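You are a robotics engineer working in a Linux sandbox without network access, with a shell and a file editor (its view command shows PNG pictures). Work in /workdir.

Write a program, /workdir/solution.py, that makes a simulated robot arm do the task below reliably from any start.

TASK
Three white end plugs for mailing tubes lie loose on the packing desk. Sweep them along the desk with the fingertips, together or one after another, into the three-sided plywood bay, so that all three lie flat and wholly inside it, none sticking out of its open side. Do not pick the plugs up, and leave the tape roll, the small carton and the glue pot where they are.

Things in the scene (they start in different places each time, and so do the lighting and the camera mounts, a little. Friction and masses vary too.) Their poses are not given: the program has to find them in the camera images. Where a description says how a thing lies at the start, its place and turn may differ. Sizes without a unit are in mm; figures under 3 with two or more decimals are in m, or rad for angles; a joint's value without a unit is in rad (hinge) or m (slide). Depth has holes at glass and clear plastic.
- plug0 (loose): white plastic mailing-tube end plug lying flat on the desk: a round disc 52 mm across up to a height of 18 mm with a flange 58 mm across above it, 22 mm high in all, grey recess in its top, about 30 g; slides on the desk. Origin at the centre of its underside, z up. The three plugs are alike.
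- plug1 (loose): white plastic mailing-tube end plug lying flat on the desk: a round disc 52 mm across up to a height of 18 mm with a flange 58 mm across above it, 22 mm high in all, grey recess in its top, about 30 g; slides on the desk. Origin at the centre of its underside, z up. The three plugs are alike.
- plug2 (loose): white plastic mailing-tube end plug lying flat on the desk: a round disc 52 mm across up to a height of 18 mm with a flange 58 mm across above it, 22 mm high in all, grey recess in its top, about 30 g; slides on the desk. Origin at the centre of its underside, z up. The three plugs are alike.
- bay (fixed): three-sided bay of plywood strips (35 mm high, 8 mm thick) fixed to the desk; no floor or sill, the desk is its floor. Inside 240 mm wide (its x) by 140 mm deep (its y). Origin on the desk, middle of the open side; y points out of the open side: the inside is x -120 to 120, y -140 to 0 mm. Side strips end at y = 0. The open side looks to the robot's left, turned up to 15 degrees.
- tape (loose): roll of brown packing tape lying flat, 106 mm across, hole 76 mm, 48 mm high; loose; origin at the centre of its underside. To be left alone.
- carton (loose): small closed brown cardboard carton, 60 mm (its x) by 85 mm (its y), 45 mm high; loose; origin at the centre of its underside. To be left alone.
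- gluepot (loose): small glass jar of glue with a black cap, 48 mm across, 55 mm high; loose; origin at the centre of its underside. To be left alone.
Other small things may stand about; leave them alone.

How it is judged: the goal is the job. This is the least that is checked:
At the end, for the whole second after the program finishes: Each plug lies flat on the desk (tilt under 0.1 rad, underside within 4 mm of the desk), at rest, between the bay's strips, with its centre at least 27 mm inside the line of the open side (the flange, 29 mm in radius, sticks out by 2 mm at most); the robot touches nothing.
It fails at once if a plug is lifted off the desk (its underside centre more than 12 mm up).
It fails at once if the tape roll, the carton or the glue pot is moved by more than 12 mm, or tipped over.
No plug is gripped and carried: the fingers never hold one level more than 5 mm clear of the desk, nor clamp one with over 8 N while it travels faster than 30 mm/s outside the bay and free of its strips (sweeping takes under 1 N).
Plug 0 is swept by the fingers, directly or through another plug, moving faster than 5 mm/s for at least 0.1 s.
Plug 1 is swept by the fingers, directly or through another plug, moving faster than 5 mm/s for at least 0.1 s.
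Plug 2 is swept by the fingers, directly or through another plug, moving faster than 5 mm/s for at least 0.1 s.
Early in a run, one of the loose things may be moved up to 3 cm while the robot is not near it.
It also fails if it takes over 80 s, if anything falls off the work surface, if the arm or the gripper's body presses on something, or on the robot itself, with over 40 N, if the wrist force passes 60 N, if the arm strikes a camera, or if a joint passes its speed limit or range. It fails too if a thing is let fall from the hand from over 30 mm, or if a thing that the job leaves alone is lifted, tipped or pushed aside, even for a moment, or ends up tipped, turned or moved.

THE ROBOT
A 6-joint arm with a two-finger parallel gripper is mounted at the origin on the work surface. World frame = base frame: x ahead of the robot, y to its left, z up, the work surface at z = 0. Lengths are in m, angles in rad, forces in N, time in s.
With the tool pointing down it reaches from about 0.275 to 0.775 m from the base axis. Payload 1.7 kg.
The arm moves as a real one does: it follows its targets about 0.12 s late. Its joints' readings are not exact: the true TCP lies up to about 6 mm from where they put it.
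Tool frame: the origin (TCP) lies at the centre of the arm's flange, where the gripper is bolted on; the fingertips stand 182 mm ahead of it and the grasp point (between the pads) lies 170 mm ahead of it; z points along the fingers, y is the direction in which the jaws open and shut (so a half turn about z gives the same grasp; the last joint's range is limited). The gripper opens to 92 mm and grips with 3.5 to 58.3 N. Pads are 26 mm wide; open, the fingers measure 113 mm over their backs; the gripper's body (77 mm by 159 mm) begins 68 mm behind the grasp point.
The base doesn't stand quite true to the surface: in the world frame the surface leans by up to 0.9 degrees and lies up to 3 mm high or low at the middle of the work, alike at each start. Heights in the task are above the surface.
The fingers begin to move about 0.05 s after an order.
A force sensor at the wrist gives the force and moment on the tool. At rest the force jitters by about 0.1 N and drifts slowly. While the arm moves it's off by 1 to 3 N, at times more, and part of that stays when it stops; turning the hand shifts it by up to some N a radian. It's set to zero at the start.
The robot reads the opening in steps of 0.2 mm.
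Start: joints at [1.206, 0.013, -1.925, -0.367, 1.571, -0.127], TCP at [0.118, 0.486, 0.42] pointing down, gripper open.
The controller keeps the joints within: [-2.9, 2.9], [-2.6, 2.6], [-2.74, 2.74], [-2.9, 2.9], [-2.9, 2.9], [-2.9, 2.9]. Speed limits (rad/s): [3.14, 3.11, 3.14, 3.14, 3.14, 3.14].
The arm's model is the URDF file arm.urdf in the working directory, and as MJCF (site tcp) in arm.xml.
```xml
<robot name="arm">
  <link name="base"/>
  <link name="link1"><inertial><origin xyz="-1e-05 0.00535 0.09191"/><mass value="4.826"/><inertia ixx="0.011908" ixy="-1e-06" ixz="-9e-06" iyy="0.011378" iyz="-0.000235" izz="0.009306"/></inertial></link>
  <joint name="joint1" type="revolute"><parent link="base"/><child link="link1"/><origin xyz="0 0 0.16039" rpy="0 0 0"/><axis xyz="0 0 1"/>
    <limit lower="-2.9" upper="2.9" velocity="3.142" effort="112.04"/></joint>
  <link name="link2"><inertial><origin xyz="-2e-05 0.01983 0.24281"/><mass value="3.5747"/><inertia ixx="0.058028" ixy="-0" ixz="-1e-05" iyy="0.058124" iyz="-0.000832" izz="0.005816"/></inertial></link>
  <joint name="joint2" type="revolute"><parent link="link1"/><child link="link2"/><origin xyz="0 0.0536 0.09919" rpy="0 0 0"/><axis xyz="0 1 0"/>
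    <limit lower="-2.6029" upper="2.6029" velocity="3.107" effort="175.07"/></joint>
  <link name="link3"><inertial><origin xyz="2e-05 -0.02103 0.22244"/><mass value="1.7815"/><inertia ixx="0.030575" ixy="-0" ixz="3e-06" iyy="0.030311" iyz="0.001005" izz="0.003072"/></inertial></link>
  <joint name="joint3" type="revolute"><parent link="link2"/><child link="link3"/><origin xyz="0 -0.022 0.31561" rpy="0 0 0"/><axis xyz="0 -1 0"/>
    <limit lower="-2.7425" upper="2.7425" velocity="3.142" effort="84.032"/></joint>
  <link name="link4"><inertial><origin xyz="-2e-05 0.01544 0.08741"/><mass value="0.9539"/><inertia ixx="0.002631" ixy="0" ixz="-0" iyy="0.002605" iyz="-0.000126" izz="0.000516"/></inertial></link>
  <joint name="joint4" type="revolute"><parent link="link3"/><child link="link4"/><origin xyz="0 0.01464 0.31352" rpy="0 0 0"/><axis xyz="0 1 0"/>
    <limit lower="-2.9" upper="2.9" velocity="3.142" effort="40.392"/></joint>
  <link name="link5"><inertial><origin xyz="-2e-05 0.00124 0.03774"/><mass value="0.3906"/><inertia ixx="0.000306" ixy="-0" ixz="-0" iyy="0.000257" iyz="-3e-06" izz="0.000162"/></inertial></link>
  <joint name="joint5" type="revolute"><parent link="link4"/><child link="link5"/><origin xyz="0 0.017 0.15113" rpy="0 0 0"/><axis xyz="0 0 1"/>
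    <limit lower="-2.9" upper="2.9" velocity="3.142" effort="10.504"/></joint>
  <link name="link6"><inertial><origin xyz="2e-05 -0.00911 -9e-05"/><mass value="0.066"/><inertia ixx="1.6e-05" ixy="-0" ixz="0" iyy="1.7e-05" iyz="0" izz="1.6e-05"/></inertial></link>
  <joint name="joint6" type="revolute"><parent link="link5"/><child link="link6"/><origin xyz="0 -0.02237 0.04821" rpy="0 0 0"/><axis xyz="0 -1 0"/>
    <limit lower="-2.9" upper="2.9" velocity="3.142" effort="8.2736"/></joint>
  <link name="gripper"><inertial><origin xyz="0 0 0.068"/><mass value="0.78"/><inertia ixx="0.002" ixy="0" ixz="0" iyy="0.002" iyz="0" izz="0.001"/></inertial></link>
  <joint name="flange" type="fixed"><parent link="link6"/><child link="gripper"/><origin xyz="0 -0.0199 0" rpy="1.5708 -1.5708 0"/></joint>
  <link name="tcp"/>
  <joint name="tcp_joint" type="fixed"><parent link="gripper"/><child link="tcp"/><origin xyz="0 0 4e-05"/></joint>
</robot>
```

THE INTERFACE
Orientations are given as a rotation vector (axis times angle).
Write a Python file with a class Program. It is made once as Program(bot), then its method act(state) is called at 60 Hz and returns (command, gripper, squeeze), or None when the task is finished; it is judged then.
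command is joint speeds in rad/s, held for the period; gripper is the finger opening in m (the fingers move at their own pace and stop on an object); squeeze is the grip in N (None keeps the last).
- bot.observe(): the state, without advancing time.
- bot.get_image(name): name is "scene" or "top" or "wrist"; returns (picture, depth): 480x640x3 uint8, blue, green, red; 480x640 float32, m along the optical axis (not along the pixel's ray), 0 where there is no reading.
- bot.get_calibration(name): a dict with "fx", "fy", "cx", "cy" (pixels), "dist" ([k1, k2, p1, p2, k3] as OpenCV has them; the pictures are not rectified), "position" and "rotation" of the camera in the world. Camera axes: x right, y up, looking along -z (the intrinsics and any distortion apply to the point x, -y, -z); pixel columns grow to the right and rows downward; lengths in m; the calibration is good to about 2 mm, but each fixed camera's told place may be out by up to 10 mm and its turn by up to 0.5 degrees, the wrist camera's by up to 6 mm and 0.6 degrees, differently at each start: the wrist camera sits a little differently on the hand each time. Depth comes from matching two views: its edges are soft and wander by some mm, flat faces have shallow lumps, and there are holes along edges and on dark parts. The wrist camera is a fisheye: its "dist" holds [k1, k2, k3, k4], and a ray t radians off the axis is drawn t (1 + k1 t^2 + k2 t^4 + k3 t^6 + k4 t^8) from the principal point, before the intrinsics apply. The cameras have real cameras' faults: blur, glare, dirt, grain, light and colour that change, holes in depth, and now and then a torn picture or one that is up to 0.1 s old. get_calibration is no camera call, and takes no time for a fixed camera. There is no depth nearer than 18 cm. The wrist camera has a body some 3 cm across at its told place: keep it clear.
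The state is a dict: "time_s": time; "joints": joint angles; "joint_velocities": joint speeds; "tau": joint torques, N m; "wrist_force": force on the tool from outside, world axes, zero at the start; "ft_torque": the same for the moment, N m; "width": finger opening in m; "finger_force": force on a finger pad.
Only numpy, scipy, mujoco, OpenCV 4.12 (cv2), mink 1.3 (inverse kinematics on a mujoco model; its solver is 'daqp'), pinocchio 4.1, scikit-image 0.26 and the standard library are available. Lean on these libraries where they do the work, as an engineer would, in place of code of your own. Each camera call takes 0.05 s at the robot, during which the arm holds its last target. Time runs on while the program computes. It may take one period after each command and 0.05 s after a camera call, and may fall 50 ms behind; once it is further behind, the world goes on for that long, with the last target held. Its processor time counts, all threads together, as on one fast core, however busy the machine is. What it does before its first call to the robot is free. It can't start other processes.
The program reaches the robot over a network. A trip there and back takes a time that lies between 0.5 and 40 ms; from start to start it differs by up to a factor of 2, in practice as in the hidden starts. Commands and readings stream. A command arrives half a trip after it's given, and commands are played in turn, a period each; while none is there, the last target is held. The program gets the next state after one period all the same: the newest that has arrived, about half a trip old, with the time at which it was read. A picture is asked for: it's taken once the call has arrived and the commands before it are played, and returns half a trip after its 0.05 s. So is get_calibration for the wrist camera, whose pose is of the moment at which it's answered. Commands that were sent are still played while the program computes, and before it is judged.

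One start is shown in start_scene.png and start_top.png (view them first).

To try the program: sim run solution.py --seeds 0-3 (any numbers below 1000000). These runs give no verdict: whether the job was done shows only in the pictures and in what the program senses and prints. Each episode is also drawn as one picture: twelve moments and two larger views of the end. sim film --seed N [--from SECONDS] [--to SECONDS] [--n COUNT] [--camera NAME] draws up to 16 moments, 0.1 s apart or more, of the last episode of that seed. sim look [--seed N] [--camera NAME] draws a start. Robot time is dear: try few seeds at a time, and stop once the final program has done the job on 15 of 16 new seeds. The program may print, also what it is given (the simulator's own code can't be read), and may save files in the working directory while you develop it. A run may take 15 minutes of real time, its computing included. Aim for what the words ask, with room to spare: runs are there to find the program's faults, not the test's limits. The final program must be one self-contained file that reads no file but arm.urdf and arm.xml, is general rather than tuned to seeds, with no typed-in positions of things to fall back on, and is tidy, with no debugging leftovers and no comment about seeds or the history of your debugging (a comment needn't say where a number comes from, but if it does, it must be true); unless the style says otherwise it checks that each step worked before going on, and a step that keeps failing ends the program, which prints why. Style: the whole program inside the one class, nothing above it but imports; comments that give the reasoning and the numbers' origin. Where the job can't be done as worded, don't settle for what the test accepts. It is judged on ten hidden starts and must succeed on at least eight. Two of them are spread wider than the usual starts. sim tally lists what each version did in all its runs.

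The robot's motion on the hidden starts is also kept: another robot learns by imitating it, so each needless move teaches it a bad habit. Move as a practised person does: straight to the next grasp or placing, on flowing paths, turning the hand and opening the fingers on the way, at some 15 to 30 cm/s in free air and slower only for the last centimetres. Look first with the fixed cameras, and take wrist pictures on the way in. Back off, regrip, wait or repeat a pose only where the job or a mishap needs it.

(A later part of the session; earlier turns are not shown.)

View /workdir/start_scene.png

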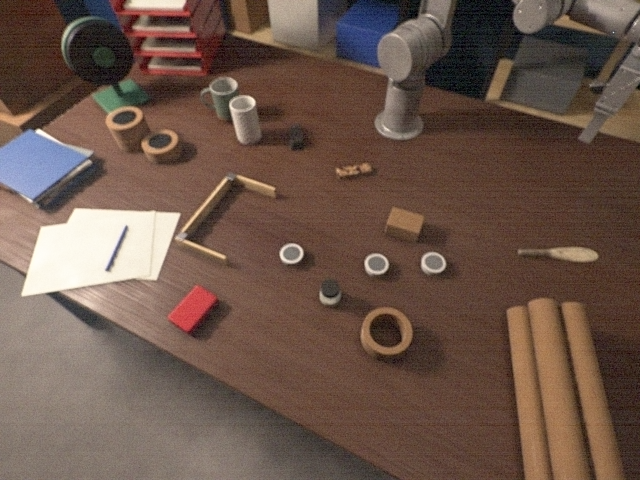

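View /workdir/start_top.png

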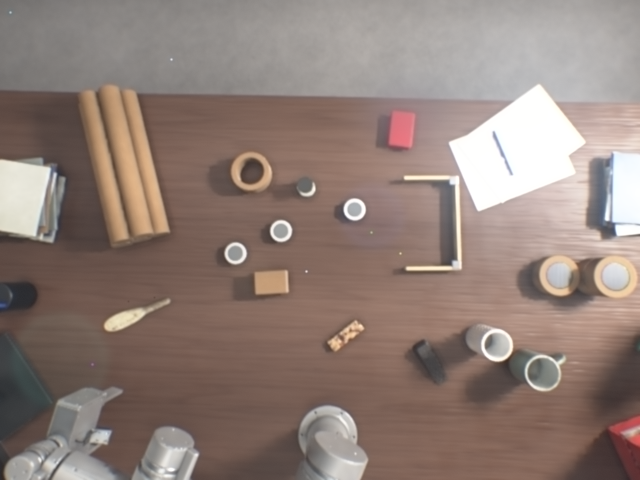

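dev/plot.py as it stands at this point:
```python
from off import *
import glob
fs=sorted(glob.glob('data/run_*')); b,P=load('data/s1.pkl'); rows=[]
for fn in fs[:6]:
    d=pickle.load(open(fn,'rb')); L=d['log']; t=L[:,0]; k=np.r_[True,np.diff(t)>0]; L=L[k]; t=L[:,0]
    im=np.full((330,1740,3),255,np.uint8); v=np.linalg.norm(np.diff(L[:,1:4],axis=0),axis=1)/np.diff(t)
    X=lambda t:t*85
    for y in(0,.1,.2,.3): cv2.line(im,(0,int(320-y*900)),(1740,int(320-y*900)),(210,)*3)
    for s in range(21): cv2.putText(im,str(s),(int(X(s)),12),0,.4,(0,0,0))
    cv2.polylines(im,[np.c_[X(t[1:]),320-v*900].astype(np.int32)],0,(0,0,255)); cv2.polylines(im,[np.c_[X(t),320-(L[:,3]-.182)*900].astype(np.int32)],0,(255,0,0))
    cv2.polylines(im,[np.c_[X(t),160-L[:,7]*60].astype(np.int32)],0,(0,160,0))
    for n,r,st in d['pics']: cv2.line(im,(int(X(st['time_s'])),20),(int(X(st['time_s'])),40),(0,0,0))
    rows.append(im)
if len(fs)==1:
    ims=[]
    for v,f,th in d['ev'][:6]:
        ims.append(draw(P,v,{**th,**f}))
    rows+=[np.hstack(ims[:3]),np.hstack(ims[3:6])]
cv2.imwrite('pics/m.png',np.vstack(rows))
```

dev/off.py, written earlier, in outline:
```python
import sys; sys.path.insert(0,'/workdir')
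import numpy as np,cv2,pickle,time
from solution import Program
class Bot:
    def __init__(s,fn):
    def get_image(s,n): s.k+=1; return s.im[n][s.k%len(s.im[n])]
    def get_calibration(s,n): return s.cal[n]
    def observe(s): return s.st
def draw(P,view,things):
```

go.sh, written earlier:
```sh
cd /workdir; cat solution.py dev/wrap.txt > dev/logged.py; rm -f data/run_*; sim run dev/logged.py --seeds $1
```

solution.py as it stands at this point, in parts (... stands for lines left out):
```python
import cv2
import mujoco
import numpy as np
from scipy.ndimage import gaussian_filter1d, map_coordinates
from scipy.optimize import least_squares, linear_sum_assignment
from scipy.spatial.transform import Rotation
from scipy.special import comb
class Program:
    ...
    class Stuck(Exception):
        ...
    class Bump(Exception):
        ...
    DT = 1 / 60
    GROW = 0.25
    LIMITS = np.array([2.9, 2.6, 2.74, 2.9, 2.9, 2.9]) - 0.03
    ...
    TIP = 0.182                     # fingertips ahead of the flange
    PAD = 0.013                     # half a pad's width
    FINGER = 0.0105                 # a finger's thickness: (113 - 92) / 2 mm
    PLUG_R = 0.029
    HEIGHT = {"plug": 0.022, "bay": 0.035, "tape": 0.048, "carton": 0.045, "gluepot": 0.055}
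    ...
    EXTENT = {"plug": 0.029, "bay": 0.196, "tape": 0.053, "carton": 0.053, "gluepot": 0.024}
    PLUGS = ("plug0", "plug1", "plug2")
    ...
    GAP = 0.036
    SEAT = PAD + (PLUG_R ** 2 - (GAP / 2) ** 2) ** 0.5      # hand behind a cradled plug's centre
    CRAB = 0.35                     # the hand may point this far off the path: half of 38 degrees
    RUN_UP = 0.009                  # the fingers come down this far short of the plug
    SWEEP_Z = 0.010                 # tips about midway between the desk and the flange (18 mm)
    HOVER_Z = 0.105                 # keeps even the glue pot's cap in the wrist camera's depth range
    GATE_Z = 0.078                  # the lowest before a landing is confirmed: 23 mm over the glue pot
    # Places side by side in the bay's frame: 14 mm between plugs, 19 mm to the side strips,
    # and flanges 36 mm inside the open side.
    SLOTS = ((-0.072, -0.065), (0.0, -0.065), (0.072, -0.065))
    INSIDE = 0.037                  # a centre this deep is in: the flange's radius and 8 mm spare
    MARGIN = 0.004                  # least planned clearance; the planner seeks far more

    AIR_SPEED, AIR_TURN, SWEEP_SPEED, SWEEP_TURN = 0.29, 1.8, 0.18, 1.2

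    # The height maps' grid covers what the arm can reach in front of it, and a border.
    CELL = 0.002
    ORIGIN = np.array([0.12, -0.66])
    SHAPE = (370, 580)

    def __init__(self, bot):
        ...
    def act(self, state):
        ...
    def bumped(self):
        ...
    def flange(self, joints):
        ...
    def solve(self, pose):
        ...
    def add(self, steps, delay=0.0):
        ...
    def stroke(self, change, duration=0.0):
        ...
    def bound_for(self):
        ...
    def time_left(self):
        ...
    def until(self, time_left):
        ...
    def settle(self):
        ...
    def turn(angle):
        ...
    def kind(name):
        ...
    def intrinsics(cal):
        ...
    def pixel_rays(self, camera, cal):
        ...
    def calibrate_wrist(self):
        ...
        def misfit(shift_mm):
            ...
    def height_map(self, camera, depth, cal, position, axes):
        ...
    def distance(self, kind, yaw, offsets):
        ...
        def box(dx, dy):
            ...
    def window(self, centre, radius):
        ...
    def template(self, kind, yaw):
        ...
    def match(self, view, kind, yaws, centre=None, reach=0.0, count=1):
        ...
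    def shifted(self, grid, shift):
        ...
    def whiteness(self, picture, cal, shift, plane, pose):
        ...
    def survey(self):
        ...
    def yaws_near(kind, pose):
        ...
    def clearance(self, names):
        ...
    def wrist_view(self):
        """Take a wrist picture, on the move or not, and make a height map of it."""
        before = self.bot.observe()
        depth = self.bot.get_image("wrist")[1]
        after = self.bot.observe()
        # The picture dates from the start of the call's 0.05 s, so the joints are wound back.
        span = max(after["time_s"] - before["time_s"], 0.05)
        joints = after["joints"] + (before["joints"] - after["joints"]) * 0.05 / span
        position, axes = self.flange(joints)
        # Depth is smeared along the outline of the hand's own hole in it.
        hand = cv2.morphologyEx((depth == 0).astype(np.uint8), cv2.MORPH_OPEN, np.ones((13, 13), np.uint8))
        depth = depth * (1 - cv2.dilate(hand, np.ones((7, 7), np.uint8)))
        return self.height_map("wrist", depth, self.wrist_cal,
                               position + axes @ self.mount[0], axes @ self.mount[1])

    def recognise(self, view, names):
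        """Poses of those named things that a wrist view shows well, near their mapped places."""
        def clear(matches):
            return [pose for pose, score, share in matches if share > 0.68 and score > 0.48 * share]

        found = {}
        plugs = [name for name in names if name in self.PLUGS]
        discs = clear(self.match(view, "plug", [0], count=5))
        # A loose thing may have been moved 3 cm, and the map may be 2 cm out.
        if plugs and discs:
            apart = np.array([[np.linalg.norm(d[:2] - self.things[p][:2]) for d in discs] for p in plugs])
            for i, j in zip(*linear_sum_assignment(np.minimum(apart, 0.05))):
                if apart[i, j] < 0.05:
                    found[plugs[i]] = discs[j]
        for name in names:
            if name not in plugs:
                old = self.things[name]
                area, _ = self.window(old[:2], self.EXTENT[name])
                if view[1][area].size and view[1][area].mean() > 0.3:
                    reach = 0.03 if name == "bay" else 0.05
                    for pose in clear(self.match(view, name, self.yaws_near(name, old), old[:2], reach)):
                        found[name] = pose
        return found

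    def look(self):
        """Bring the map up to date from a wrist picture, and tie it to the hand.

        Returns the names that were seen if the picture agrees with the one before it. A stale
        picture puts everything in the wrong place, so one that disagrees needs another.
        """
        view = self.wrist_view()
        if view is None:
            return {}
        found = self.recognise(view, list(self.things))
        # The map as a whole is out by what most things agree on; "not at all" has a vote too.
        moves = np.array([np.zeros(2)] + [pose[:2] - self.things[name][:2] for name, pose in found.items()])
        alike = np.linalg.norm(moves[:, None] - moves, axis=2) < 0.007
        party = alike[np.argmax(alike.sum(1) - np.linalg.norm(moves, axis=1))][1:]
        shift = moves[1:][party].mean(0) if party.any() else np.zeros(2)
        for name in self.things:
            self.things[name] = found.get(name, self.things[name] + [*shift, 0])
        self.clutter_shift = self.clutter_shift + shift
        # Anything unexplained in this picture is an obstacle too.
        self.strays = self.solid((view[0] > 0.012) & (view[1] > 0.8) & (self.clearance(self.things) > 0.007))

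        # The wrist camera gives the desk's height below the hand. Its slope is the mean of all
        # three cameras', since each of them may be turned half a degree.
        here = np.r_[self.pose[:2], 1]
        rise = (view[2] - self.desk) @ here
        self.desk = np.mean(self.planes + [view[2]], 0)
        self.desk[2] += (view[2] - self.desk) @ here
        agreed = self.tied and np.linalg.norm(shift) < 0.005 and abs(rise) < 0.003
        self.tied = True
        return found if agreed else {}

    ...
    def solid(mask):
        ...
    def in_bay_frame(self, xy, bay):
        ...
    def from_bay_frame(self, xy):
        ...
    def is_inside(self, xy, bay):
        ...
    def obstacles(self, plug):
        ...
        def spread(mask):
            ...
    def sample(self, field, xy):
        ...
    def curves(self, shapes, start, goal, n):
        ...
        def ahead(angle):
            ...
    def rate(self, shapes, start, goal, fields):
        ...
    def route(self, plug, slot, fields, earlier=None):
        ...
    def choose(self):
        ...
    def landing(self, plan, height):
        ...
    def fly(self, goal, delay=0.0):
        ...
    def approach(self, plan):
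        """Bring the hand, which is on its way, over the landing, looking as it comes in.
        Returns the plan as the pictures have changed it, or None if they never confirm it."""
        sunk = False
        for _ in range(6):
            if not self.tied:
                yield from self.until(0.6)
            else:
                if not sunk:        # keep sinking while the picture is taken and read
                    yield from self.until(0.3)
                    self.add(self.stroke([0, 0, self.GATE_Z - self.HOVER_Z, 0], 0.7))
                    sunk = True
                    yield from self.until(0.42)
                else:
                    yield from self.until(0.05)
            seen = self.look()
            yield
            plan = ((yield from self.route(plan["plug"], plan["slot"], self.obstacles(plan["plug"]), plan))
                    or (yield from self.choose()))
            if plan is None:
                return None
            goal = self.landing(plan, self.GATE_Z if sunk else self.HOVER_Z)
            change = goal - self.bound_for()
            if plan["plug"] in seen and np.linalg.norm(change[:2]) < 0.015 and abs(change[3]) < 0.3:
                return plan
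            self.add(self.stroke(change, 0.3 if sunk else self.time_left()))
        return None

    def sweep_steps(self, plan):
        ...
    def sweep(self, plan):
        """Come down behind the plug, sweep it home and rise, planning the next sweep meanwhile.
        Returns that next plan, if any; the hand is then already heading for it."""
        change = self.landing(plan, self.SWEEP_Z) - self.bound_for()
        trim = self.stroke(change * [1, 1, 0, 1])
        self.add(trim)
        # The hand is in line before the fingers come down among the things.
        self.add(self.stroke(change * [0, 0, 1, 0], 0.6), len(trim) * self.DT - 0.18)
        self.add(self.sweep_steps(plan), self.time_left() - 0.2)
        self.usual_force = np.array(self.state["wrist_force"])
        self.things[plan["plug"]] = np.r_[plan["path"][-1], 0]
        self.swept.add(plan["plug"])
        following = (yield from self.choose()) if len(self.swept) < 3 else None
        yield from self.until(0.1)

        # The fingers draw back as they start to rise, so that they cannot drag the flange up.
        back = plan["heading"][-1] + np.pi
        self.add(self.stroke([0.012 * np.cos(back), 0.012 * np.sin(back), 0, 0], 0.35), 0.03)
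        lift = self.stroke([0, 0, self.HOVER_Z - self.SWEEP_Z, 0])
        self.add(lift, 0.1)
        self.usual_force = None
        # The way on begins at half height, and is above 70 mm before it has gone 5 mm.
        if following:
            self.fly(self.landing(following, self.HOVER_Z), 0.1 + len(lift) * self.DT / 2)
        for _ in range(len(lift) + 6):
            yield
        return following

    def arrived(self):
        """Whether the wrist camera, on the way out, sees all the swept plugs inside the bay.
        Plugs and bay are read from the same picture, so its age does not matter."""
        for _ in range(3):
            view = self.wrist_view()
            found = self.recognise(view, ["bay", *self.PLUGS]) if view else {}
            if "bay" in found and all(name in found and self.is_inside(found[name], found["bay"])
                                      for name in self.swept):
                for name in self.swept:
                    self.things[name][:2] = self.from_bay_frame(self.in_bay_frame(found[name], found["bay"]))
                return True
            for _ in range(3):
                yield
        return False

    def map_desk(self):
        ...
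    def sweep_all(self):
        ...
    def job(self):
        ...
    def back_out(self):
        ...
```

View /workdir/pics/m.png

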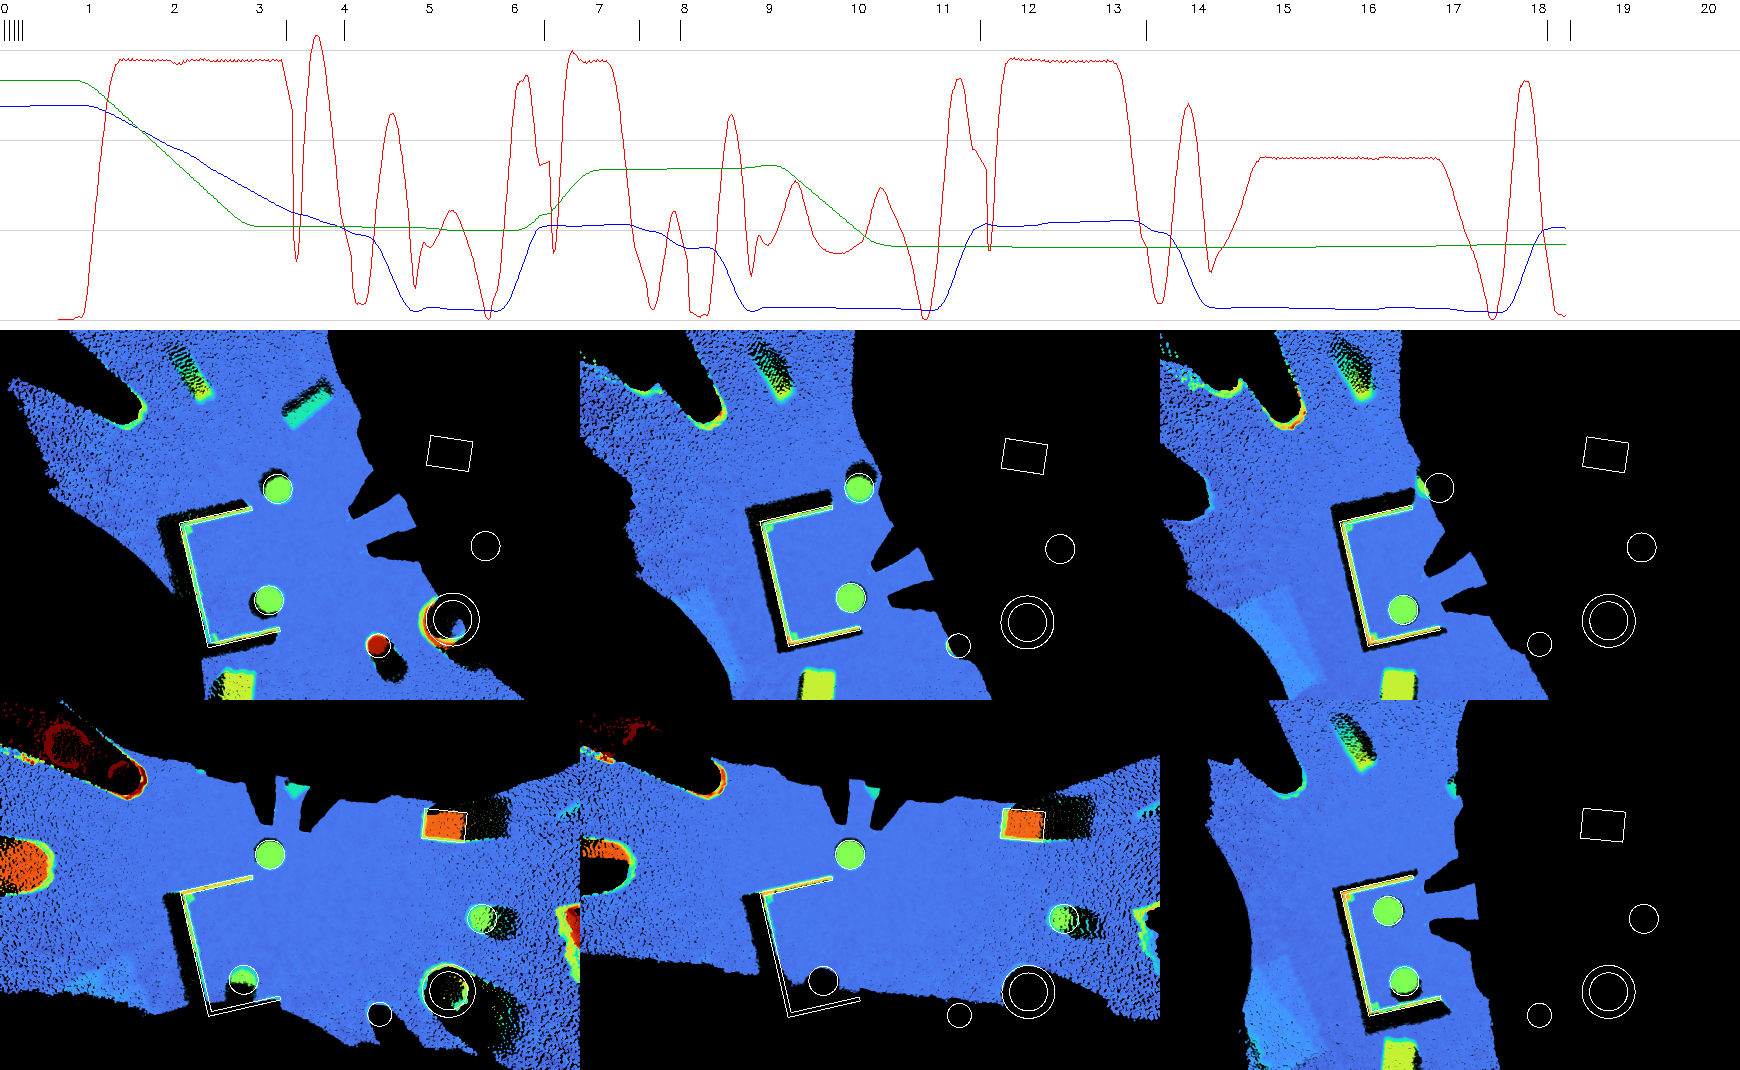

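```bash
cd /workdir; python - <<'E'
s=open('solution.py').read()
a=s.index("    def recognise("); b=s.index("    def look(")
s=s[:a]+'''    def recognise(self, view, names):
        """Poses of those named things that a wrist view shows, near their mapped places.
        The work is spread over several periods, so that the arm keeps moving."""
        def believable(name, pose, score, share):
            moved = np.linalg.norm(pose[:2] - self.things[name][:2])
            # A loose thing may have been moved 3 cm, and the map may be 2 cm out. A thing half
            # hidden by the hand could be mistaken for another, so it only refines its old place.
            return score > 0.48 * share and (share > 0.68 and moved < 0.05 or share > 0.45 and moved < 0.012)

        # Things further off are seen too much from the side to be placed well.
        names = [name for name in names if np.linalg.norm(self.things[name][:2] - self.pose[:2]) < 0.33]
        found = {}
        plugs = [name for name in names if name in self.PLUGS]
        discs = self.match(view, "plug", [0], count=5)
        apart = np.array([[np.linalg.norm(disc[0][:2] - self.things[name][:2]) if believable(name, *disc) else 1
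                           for disc in discs] for name in plugs], ndmin=2)
        for i, j in zip(*linear_sum_assignment(apart)):
            if apart[i, j] < 1:
                found[plugs[i]] = discs[j][0]
        for name in names:
            if name not in plugs:
                yield
                old = self.things[name]
                for best in self.match(view, name, self.yaws_near(name, old), old[:2], 0.05):
                    if believable(name, *best):
                        found[name] = best[0]
        return found

'''+s[b:]
s=s.replace("found = self.recognise(view, list(self.things))","found = yield from self.recognise(view, list(self.things))")
s=s.replace('''found = self.recognise(view, ["bay", *self.PLUGS]) if view else {}''','''found = (yield from self.recognise(view, ["bay", *self.PLUGS])) if view else {}''')
s=s.replace("seen = self.look()","seen = yield from self.look()")
s=s.replace('''        # The picture dates from the start of the call's 0.05 s, so the joints are wound back.
''','''        # The picture is about 0.06 s older than the joints read after the call (measured by
        # comparing pictures taken on the move and at rest).
''').replace('after["joints"]) * 0.05 / span','after["joints"]) * 0.06 / span')
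s=s.replace('''        # The hand is in line before the fingers come down among the things.
        self.add(self.stroke(change * [0, 0, 1, 0], 0.6), len(trim) * self.DT - 0.18)
        self.add(self.sweep_steps(plan), self.time_left() - 0.2)
''','''        # The hand is in line before the fingers come down among the things. The last 15 mm
        # go gently, or the arm would swing on towards the desk.
        self.add(self.stroke([0, 0, change[2] + 0.015, 0], 0.5), len(trim) * self.DT - 0.22)
        self.add(self.stroke([0, 0, -0.015, 0], 0.5), self.time_left() - 0.3)
        self.add(self.sweep_steps(plan), self.time_left() - 0.28)
''').replace("0.29, 1.8, 0.18","0.28, 1.8, 0.18")
open('solution.py','w').write(s)
w=open('dev/wrap.txt').read()
w=w.replace("f=super().recognise(v,names);","f=yield from super().recognise(v,names);").replace("r=super().look();","r=yield from super().look();")
w=w.replace("            v=s.wrist_view(); f=s.recognise(v,['bay',*s.PLUGS])\n","            f=s.ev[-1][1]\n")
open('dev/wrap.txt','w').write(w)
E
sed -i 's/sim run dev.logged.py --seeds $1/for s in "$@"; do sim run dev\/logged.py --seeds $s; done/' dev/go.sh; sh dev/go.sh 12-12 5-6 8-9; python dev/plot.py
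```

View /workdir/pics/m.png

```text
seed 12: ran (21.03 s, 0.43 s of it while the program computed)
  peaks (forces smoothed over 0.04 s; joint_speed as a share of its limit): {'wrist_N': 1.39, 'joint_speed': 0.38}
  printed:
    0.00 survey None mount [-2.3 -0.6  2.5] {'bay': 0.54, 'tape': 0.69, 'carton': 0.79, 'gluepot': 0.76, 4: [0.83, 0.65], 5: [0.8, 0.61], 6: [0.79, 0.64], 7: [0.6, -0.02], 8: [0.45, 0.13], 9: [0.44, 0.09], 10: [0.32, -0.09]}
       3.02 saw pl0[23.4  3. ] pl1[ 2.4 -5.5] pl2[ 3.  -3.5] tae[ 1.6 -3.7] can[ 0.9 -3.2] glt[ 0.9 -3. ]
         agreed False rise 6.4 strays 649
       3.67 saw pl1[-1.2  0.2] pl2[ 0.7 -1.8] glt[ 1.  -2.7]
         agreed True rise -0.2 strays 435
    3.73 SWEEP plug1 1 from [549.   40.4] cost 0.30 yaw [-83.2 -87.3] room plug 59 finger 58 desk [-2.1  6.7  5. ]
       7.28 saw pl1[-0.5 -0.6] bay[ 0.8 -1.2]
       8.54 saw pl2[-2.3 -0.7] glt[-0.7 -0.3]
         agreed True rise -0.1 strays 390
    8.61 SWEEP plug2 2 from [662.8  52.1] cost 0.35 yaw [-67.1 -93.4] room plug 32 finger 26 desk [-2.1  7.1  4.9]
       12.29 saw pl1[-0.9 -0.1] pl2[ 0.6 -0.5] bay[ 1.6 -0.3]
       14.43 saw pl0[-0.6  0.1] tae[ 1.9 -1.1] can[2.5 1.6] glt[-0.6 -2. ]
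         agreed True rise 0.1 strays 332
    14.49 SWEEP plug0 0 from [626.6 304.1] cost 0.65 yaw [-124.1 -101.3] room plug 18 finger 25 desk [-2.3  6.4  5.3]
       19.57 saw pl0[0.8 1.8] pl1[6.  1.7] pl2[3.8 0.5] bay[0.5 1.4]
    All three plugs are in the bay.
    final [array([-71. , -65.4]), array([  4.1, -63.7]), array([ 75.8, -64.2])]
seed 12 drawn, picture: /workdir/pics/film_13_12.png
1 run
seed 5: ran (17.37 s, 0.42 s of it while the program computed)
  peaks (forces smoothed over 0.04 s; joint_speed as a share of its limit): {'wrist_N': 1.32, 'joint_speed': 0.44}
  printed:
    0.00 survey None mount [-4.8 -2.6 -4. ] {'bay': 0.52, 'tape': 0.63, 'carton': 0.8, 'gluepot': 0.7, 4: [0.82, 0.67], 5: [0.78, 0.57], 6: [0.75, 0.72], 7: [0.53, 0.02], 8: [0.44, 0.03], 9: [0.35, 0.03], 10: [0.31, -0.07]}
       3.17 saw pl0[ 21.5 -11.6] pl1[ 0.6 -0. ] pl2[-1.7  0.2] bay[-4.1  3.1] glt[-2.7 -0.3]
         agreed False rise 4.8 strays 1338
       3.81 saw pl2[-0.1  0.2] bay[ 2.3 -0.9]
         agreed True rise 0.0 strays 1359
    3.88 SWEEP plug2 1 from [524.3 -26.2] cost 0.11 yaw [-97.2 -98.3] room plug 61 finger 33 desk [-8.2  4.3 10.1]
       6.42 saw pl2[-0.2 -0.6] bay[ 0.5 -3. ]
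       7.38 saw pl0[-2.8 -2.6] pl1[ 0.1 -0.6] pl2[-0.6 -1.7] can[ 1.8 -0.3]
         agreed True rise 0.7 strays 1132
    7.45 SWEEP plug0 0 from [557.6  87.3] cost 0.27 yaw [-130.1  -97.8] room plug 33 finger 25 desk [-8.2  4.8 10.8]
       10.76 saw pl0[-1.3  1. ] pl2[ 3.1 -0.5] bay[ 0.4 -1. ]
       12.11 saw pl1[-1.1 -1.5] tae[ 2.5 -2.7] glt[ 1.1 -1.4]
         agreed True rise 0.2 strays 424
    12.18 SWEEP plug1 2 from [635.8 169.9] cost 0.39 yaw [-51.4 -93.6] room plug 33 finger 24 desk [-8.1  5.  10.8]
       15.91 saw pl0[-2.5  2.5] pl1[-0.1  0.8] pl2[-4.9  2.4] bay[1.3 1.3]
    All three plugs are in the bay.
    final [array([-77.5, -62.9]), array([ 70.9, -65.3]), array([ -4.9, -61.8])]
seed 6: ran (22.54 s, 0.4 s of it while the program computed)
  peaks (forces smoothed over 0.04 s; joint_speed as a share of its limit): {'wrist_N': 1.78, 'joint_speed': 0.29}
  printed:
    0.00 survey None mount [ 0.1 -2.7  2.9] {'bay': 0.53, 'tape': 0.7, 'carton': 0.81, 'gluepot': 0.82, 4: [0.77, 0.62], 5: [0.77, 0.64], 6: [0.77, 0.68], 7: [0.55, 0.08], 8: [0.43, 0.04], 9: [0.41, -0.04], 10: [0.39, -0.18]}
       3.33 saw pl1[3.6 2.5] pl2[-0.1  2.6] glt[-1.2  1.7]
         agreed False rise 6.9 strays 1297
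       3.98 saw pl1[-1.8 -0.5] pl2[ 1.4 -1.7] glt[ 1.7 -3.3]
         agreed True rise -0.0 strays 1440
    4.05 SWEEP plug1 1 from [572.2 -81.5] cost 0.26 yaw [-76.3 -81.9] room plug 61 finger 70 desk [-3.8  4.3  8.8]
       7.39 saw pl1[-1.6 -0.9] bay[-2.3  0.7]
       8.46 saw pl1[-0.8  1.2] pl2[-20.3 -11.1] bay[0.  2.2] glt[ 0.5 -0.4]
         agreed True rise -0.0 strays 1668
       8.89 saw pl1[ 1.3 -0.2] pl2[1.3 0.9] glt[0.9 0.8]
         agreed True rise 0.0 strays 509
    8.96 SWEEP plug2 2 from [678.9 -68.9] cost 0.30 yaw [-55.3 -89.8] room plug 33 finger 27 desk [-4.3  4.4  9.1]
       12.37 saw pl1[-5.2  1.4] pl2[0.2 0.8] bay[-2.9 -1. ]
       14.95 saw pl0[ 3.  -5.5] tae[ 1.9 -4.8]
         agreed False rise 1.4 strays 265
       15.37 saw pl0[-0.2  0.7] tae[-0.3  0.4]
         agreed True rise -0.4 strays 171
    15.43 SWEEP plug0 0 from [572.  342.1] cost 0.69 yaw [-90.  -96.5] room plug 35 finger 28 desk [-4.3  5.8  9.5]
       21.07 saw pl0[0.3 1.5] pl1[-0.3  4.1] pl2[-3.2  3.7] bay[-7.   3.7]
    All three plugs are in the bay.
    final [array([-64.4, -66.8]), array([  6.4, -65.3]), array([ 78.9, -62.6])]
seed 5 drawn, picture: /workdir/pics/film_15_5.png
seed 6 drawn, picture: /workdir/pics/film_15_6.png
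2 run
seed 8: ran (17.88 s, 0.46 s of it while the program computed)
  peaks (forces smoothed over 0.04 s; joint_speed as a share of its limit): {'wrist_N': 1.81, 'joint_speed': 0.6}
  printed:
    0.00 survey None mount [ 0.8  0.6 -0.7] {'bay': 0.56, 'tape': 0.66, 'carton': 0.78, 'gluepot': 0.74, 4: [0.81, 0.71], 5: [0.73, 0.74], 6: [0.73, 0.71], 7: [0.54, 0.14], 8: [0.49, 0.06], 9: [0.38, -0.0], 10: [0.35, -0.51]}
       3.12 saw pl0[-5.7  0.1] pl1[13.8  6.6] tae[-6.8 -0.8] glt[-8.8  1.9]
         agreed False rise 7.7 strays 1196
       3.74 saw pl0[0.5 1.6] pl1[ 1.3 -1. ] bay[3.2 5.2] glt[ 3.1 -1.7]
         agreed True rise -0.4 strays 522
    3.81 SWEEP plug0 1 from [534.1 -45.2] cost 0.14 yaw [-49.4 -57.3] room plug 61 finger 53 desk [-6.7  2.5 11.7]
       6.44 saw pl0[-0.3 -1.4] bay[ 0.  -2.5]
       7.49 saw pl0[ 0.1 -0.8] pl1[-1.5  1. ] pl2[2.4 0.1] glt[-0.3  0.9]
         agreed True rise 1.2 strays 1026
    7.56 SWEEP plug1 2 from [641.6 101.5] cost 0.32 yaw [-107.8  -75.6] room plug 28 finger 26 desk [-6.6  4.9 12.6]
       11.00 saw pl0[-6.3  6.8] pl1[-4.6  6. ] bay[-2.4  5.4]
       12.53 saw pl2[-0.1  0. ] can[ 2.8 -2. ] glt[-1.6 -0.5]
         agreed True rise -0.8 strays 1024
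    12.60 SWEEP plug2 0 from [411.6 154.7] cost 0.42 yaw [-106.5  -82.6] room plug 30 finger 21 desk [-7.2  5.1 12. ]
       16.42 saw pl0[ 4.4 -0.4] pl1[ 3.2 -0.7] pl2[-0.5  1.9] bay[-1.8 -1.1]
    All three plugs are in the bay.
    final [array([  3.2, -63.2]), array([ 76.4, -62.7]), array([-70.1, -62.4])]
seed 9: ran (21.76 s, 0.47 s of it while the program computed)
  peaks (forces smoothed over 0.04 s; joint_speed as a share of its limit): {'wrist_N': 1.8, 'joint_speed': 0.29}
  printed:
    0.00 survey None mount [-1.  -3.7 -0.2] {'bay': 0.47, 'tape': 0.72, 'carton': 0.8, 'gluepot': 0.75, 4: [0.79, 0.64], 5: [0.75, 0.7], 6: [0.72, 0.76], 7: [0.59, -0.05], 8: [0.41, 0.07], 9: [0.39, 0.1], 10: [0.37, -0.26]}
       3.25 saw pl1[ 0.3 -5.6] pl2[-13.   14.3] tae[-2.4 -5. ] glt[-1.8 -4.9]
         agreed False rise 5.8 strays 687
       3.87 saw pl1[ 0.6 -0. ] pl2[-0.7  0.1] glt[ 0.7 -1.6]
         agreed True rise -0.5 strays 564
    3.93 SWEEP plug2 1 from [522.1 -32.1] cost 0.29 yaw [-63.4 -72.9] room plug 35 finger 33 desk [-5.1  4.8  7.8]
       7.35 saw pl2[-0.3 -1.4] bay[-1.1 -1.9]
       8.66 saw pl1[-2.4 -1.5] glt[-0.2 -0.1]
         agreed True rise -0.1 strays 468
    8.72 SWEEP plug1 2 from [591.   26.6] cost 0.33 yaw [-73.9 -80.2] room plug 34 finger 27 desk [-5.5  5.   7.9]
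       12.43 saw pl1[ 0.6 -1.4] pl2[-1.6 -1.3] bay[ 1.3 -0.7]
       14.84 saw pl0[ 1.7 -1.4] tae[ 3.1 -1.4] can[ 1.3 -2.2]
         agreed True rise 1.0 strays 1299
    14.91 SWEEP plug0 0 from [413.7 299.1] cost 0.66 yaw [-67.  -84.5] room plug 31 finger 26 desk [-5.8  6.1  8.7]
       20.29 saw pl0[-0.2  1.1] pl1[1.8 2.1] pl2[2.8 3.4] bay[-2.2  1.8]
    All three plugs are in the bay.
    final [array([-69.8, -66.2]), array([ 76.3, -64.7]), array([  4.3, -63.8])]
seed 8 drawn, picture: /workdir/pics/film_17_8.png
seed 9 drawn, picture: /workdir/pics/film_17_9.png
2 run
```

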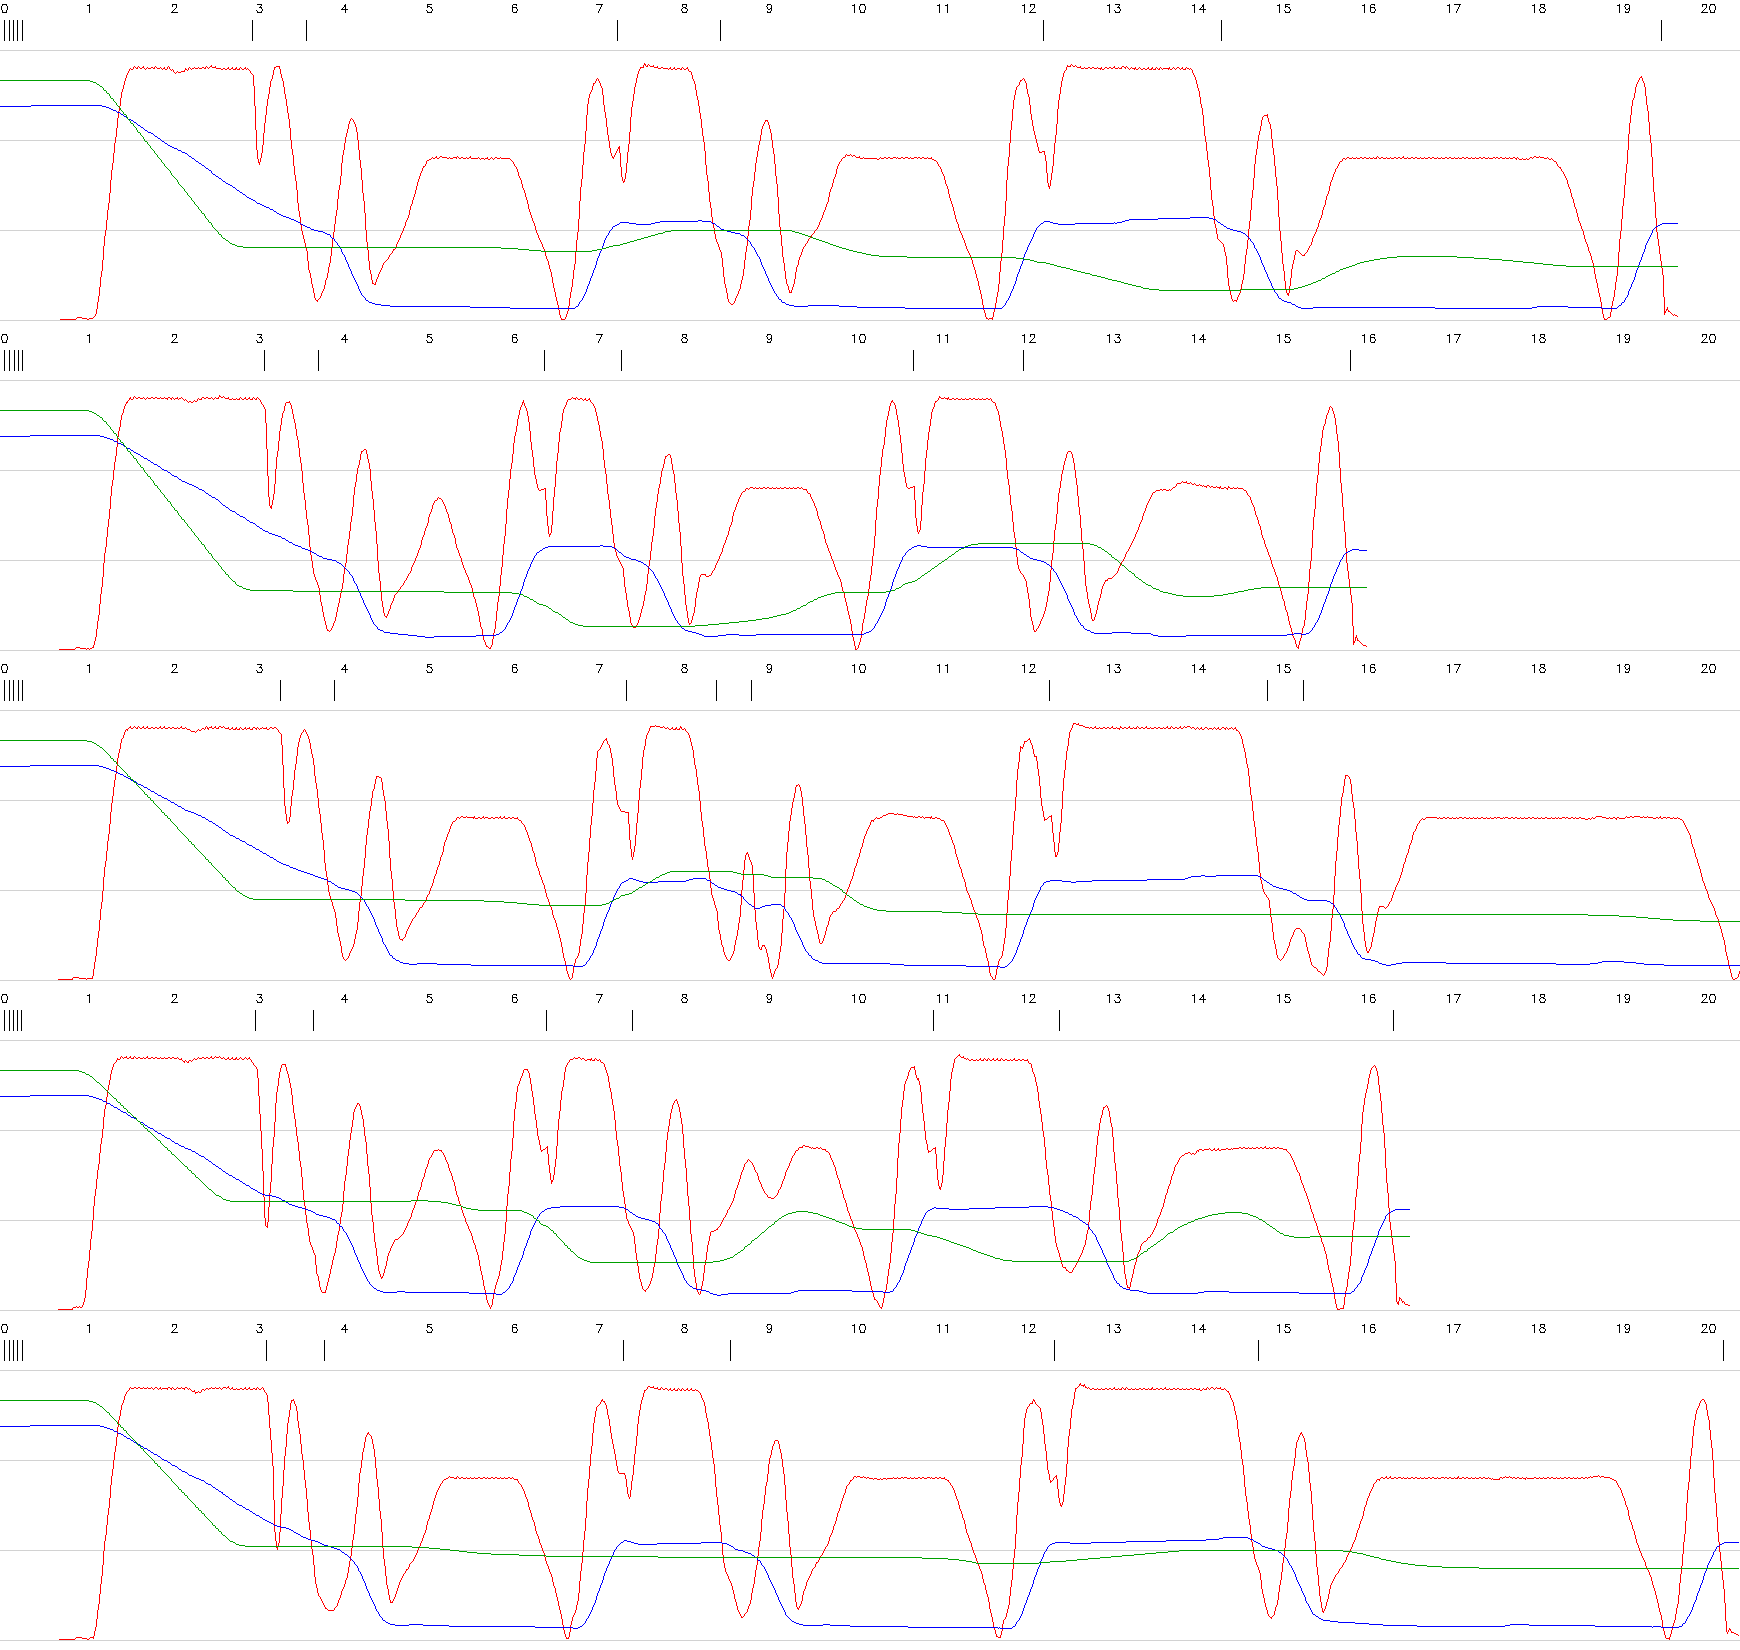

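```bash
cd /workdir; cat > dev/ik.py <<'E'
from off import *
b,P=load('data/s1.pkl')
for z in (.01,.04,.078,.105,.15,.2):
    P.joints=b.st['joints'].copy(); p,a=P.flange(P.joints); x0=np.r_[p-[0,0,.182],np.arctan2(a[1,0],a[0,0])]
    for u in np.linspace(0,1,200): P.joints=P.solve(x0+(np.array([.5,0,z,-1.57])-x0)*u)
    q0=P.joints.copy()
    for rs in (np.arange(.5,.2,-.001),np.arange(.5,.86,.001)):
        P.joints=q0.copy()
        for r in rs:
            q=P.solve(np.array([r,0,z,-1.57])); dq=abs(q-P.joints).max()/.001; P.joints=q
            if np.linalg.norm(P.flange(q)[0]-[r,0,z+.182])>3e-4: break
            last=(r,q,dq)
        print(z,'limit r %.3f'%last[0],last[1].round(2),'rad/m %.1f'%last[2])
E
python dev/ik.py; python -c "
import cv2,numpy as np
im=[cv2.imread('pics/'+f)[675:] for f in ['film_13_12.png','film_15_5.png','film_15_6.png','film_17_8.png','film_17_9.png']]
im=[cv2.resize(i,None,fx=.75,fy=.75) for i in im]; im.append(im[0]*0)
cv2.imwrite('pics/m.png',np.vstack([np.hstack(im[i:i+2]) for i in (0,2,4)]))"
```

View /workdir/pics/m.png

```text
0.01 limit r 0.338 [-0.19  0.42 -2.71 -1.56  1.57  1.38] rad/m 3.3
0.01 limit r 0.830 [-0.08  1.58 -0.07 -0.08  1.57  1.49] rad/m 60.8
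0.04 limit r 0.340 [-0.19  0.2  -2.71 -1.33  1.57  1.38] rad/m 3.3
0.04 limit r 0.831 [-0.08  1.56 -0.01  0.    1.57  1.49] rad/m 91.3
0.078 limit r 0.333 [-0.19 -0.09 -2.71 -1.05  1.57  1.38] rad/m 3.8
0.078 limit r 0.829 [-0.08  1.46 -0.08  0.03  1.57  1.49] rad/m 58.8
0.105 limit r 0.321 [-0.2  -0.31 -2.71 -0.83  1.57  1.37] rad/m 5.2
0.105 limit r 0.827 [-0.08  1.44 -0.04  0.09  1.57  1.49] rad/m 78.1
0.15 limit r 0.277 [-0.23 -0.79 -2.71 -0.35  1.57  1.34] rad/m 7.3
0.15 limit r 0.820 [-0.08  1.35 -0.07  0.15  1.57  1.49] rad/m 60.7
0.2 limit r 0.201 [-0.32 -1.35 -2.61  0.3   1.57  1.25] rad/m 6.5
0.2 limit r 0.809 [-0.08  1.29 -0.03  0.25  1.57  1.49] rad/m 78.1
```

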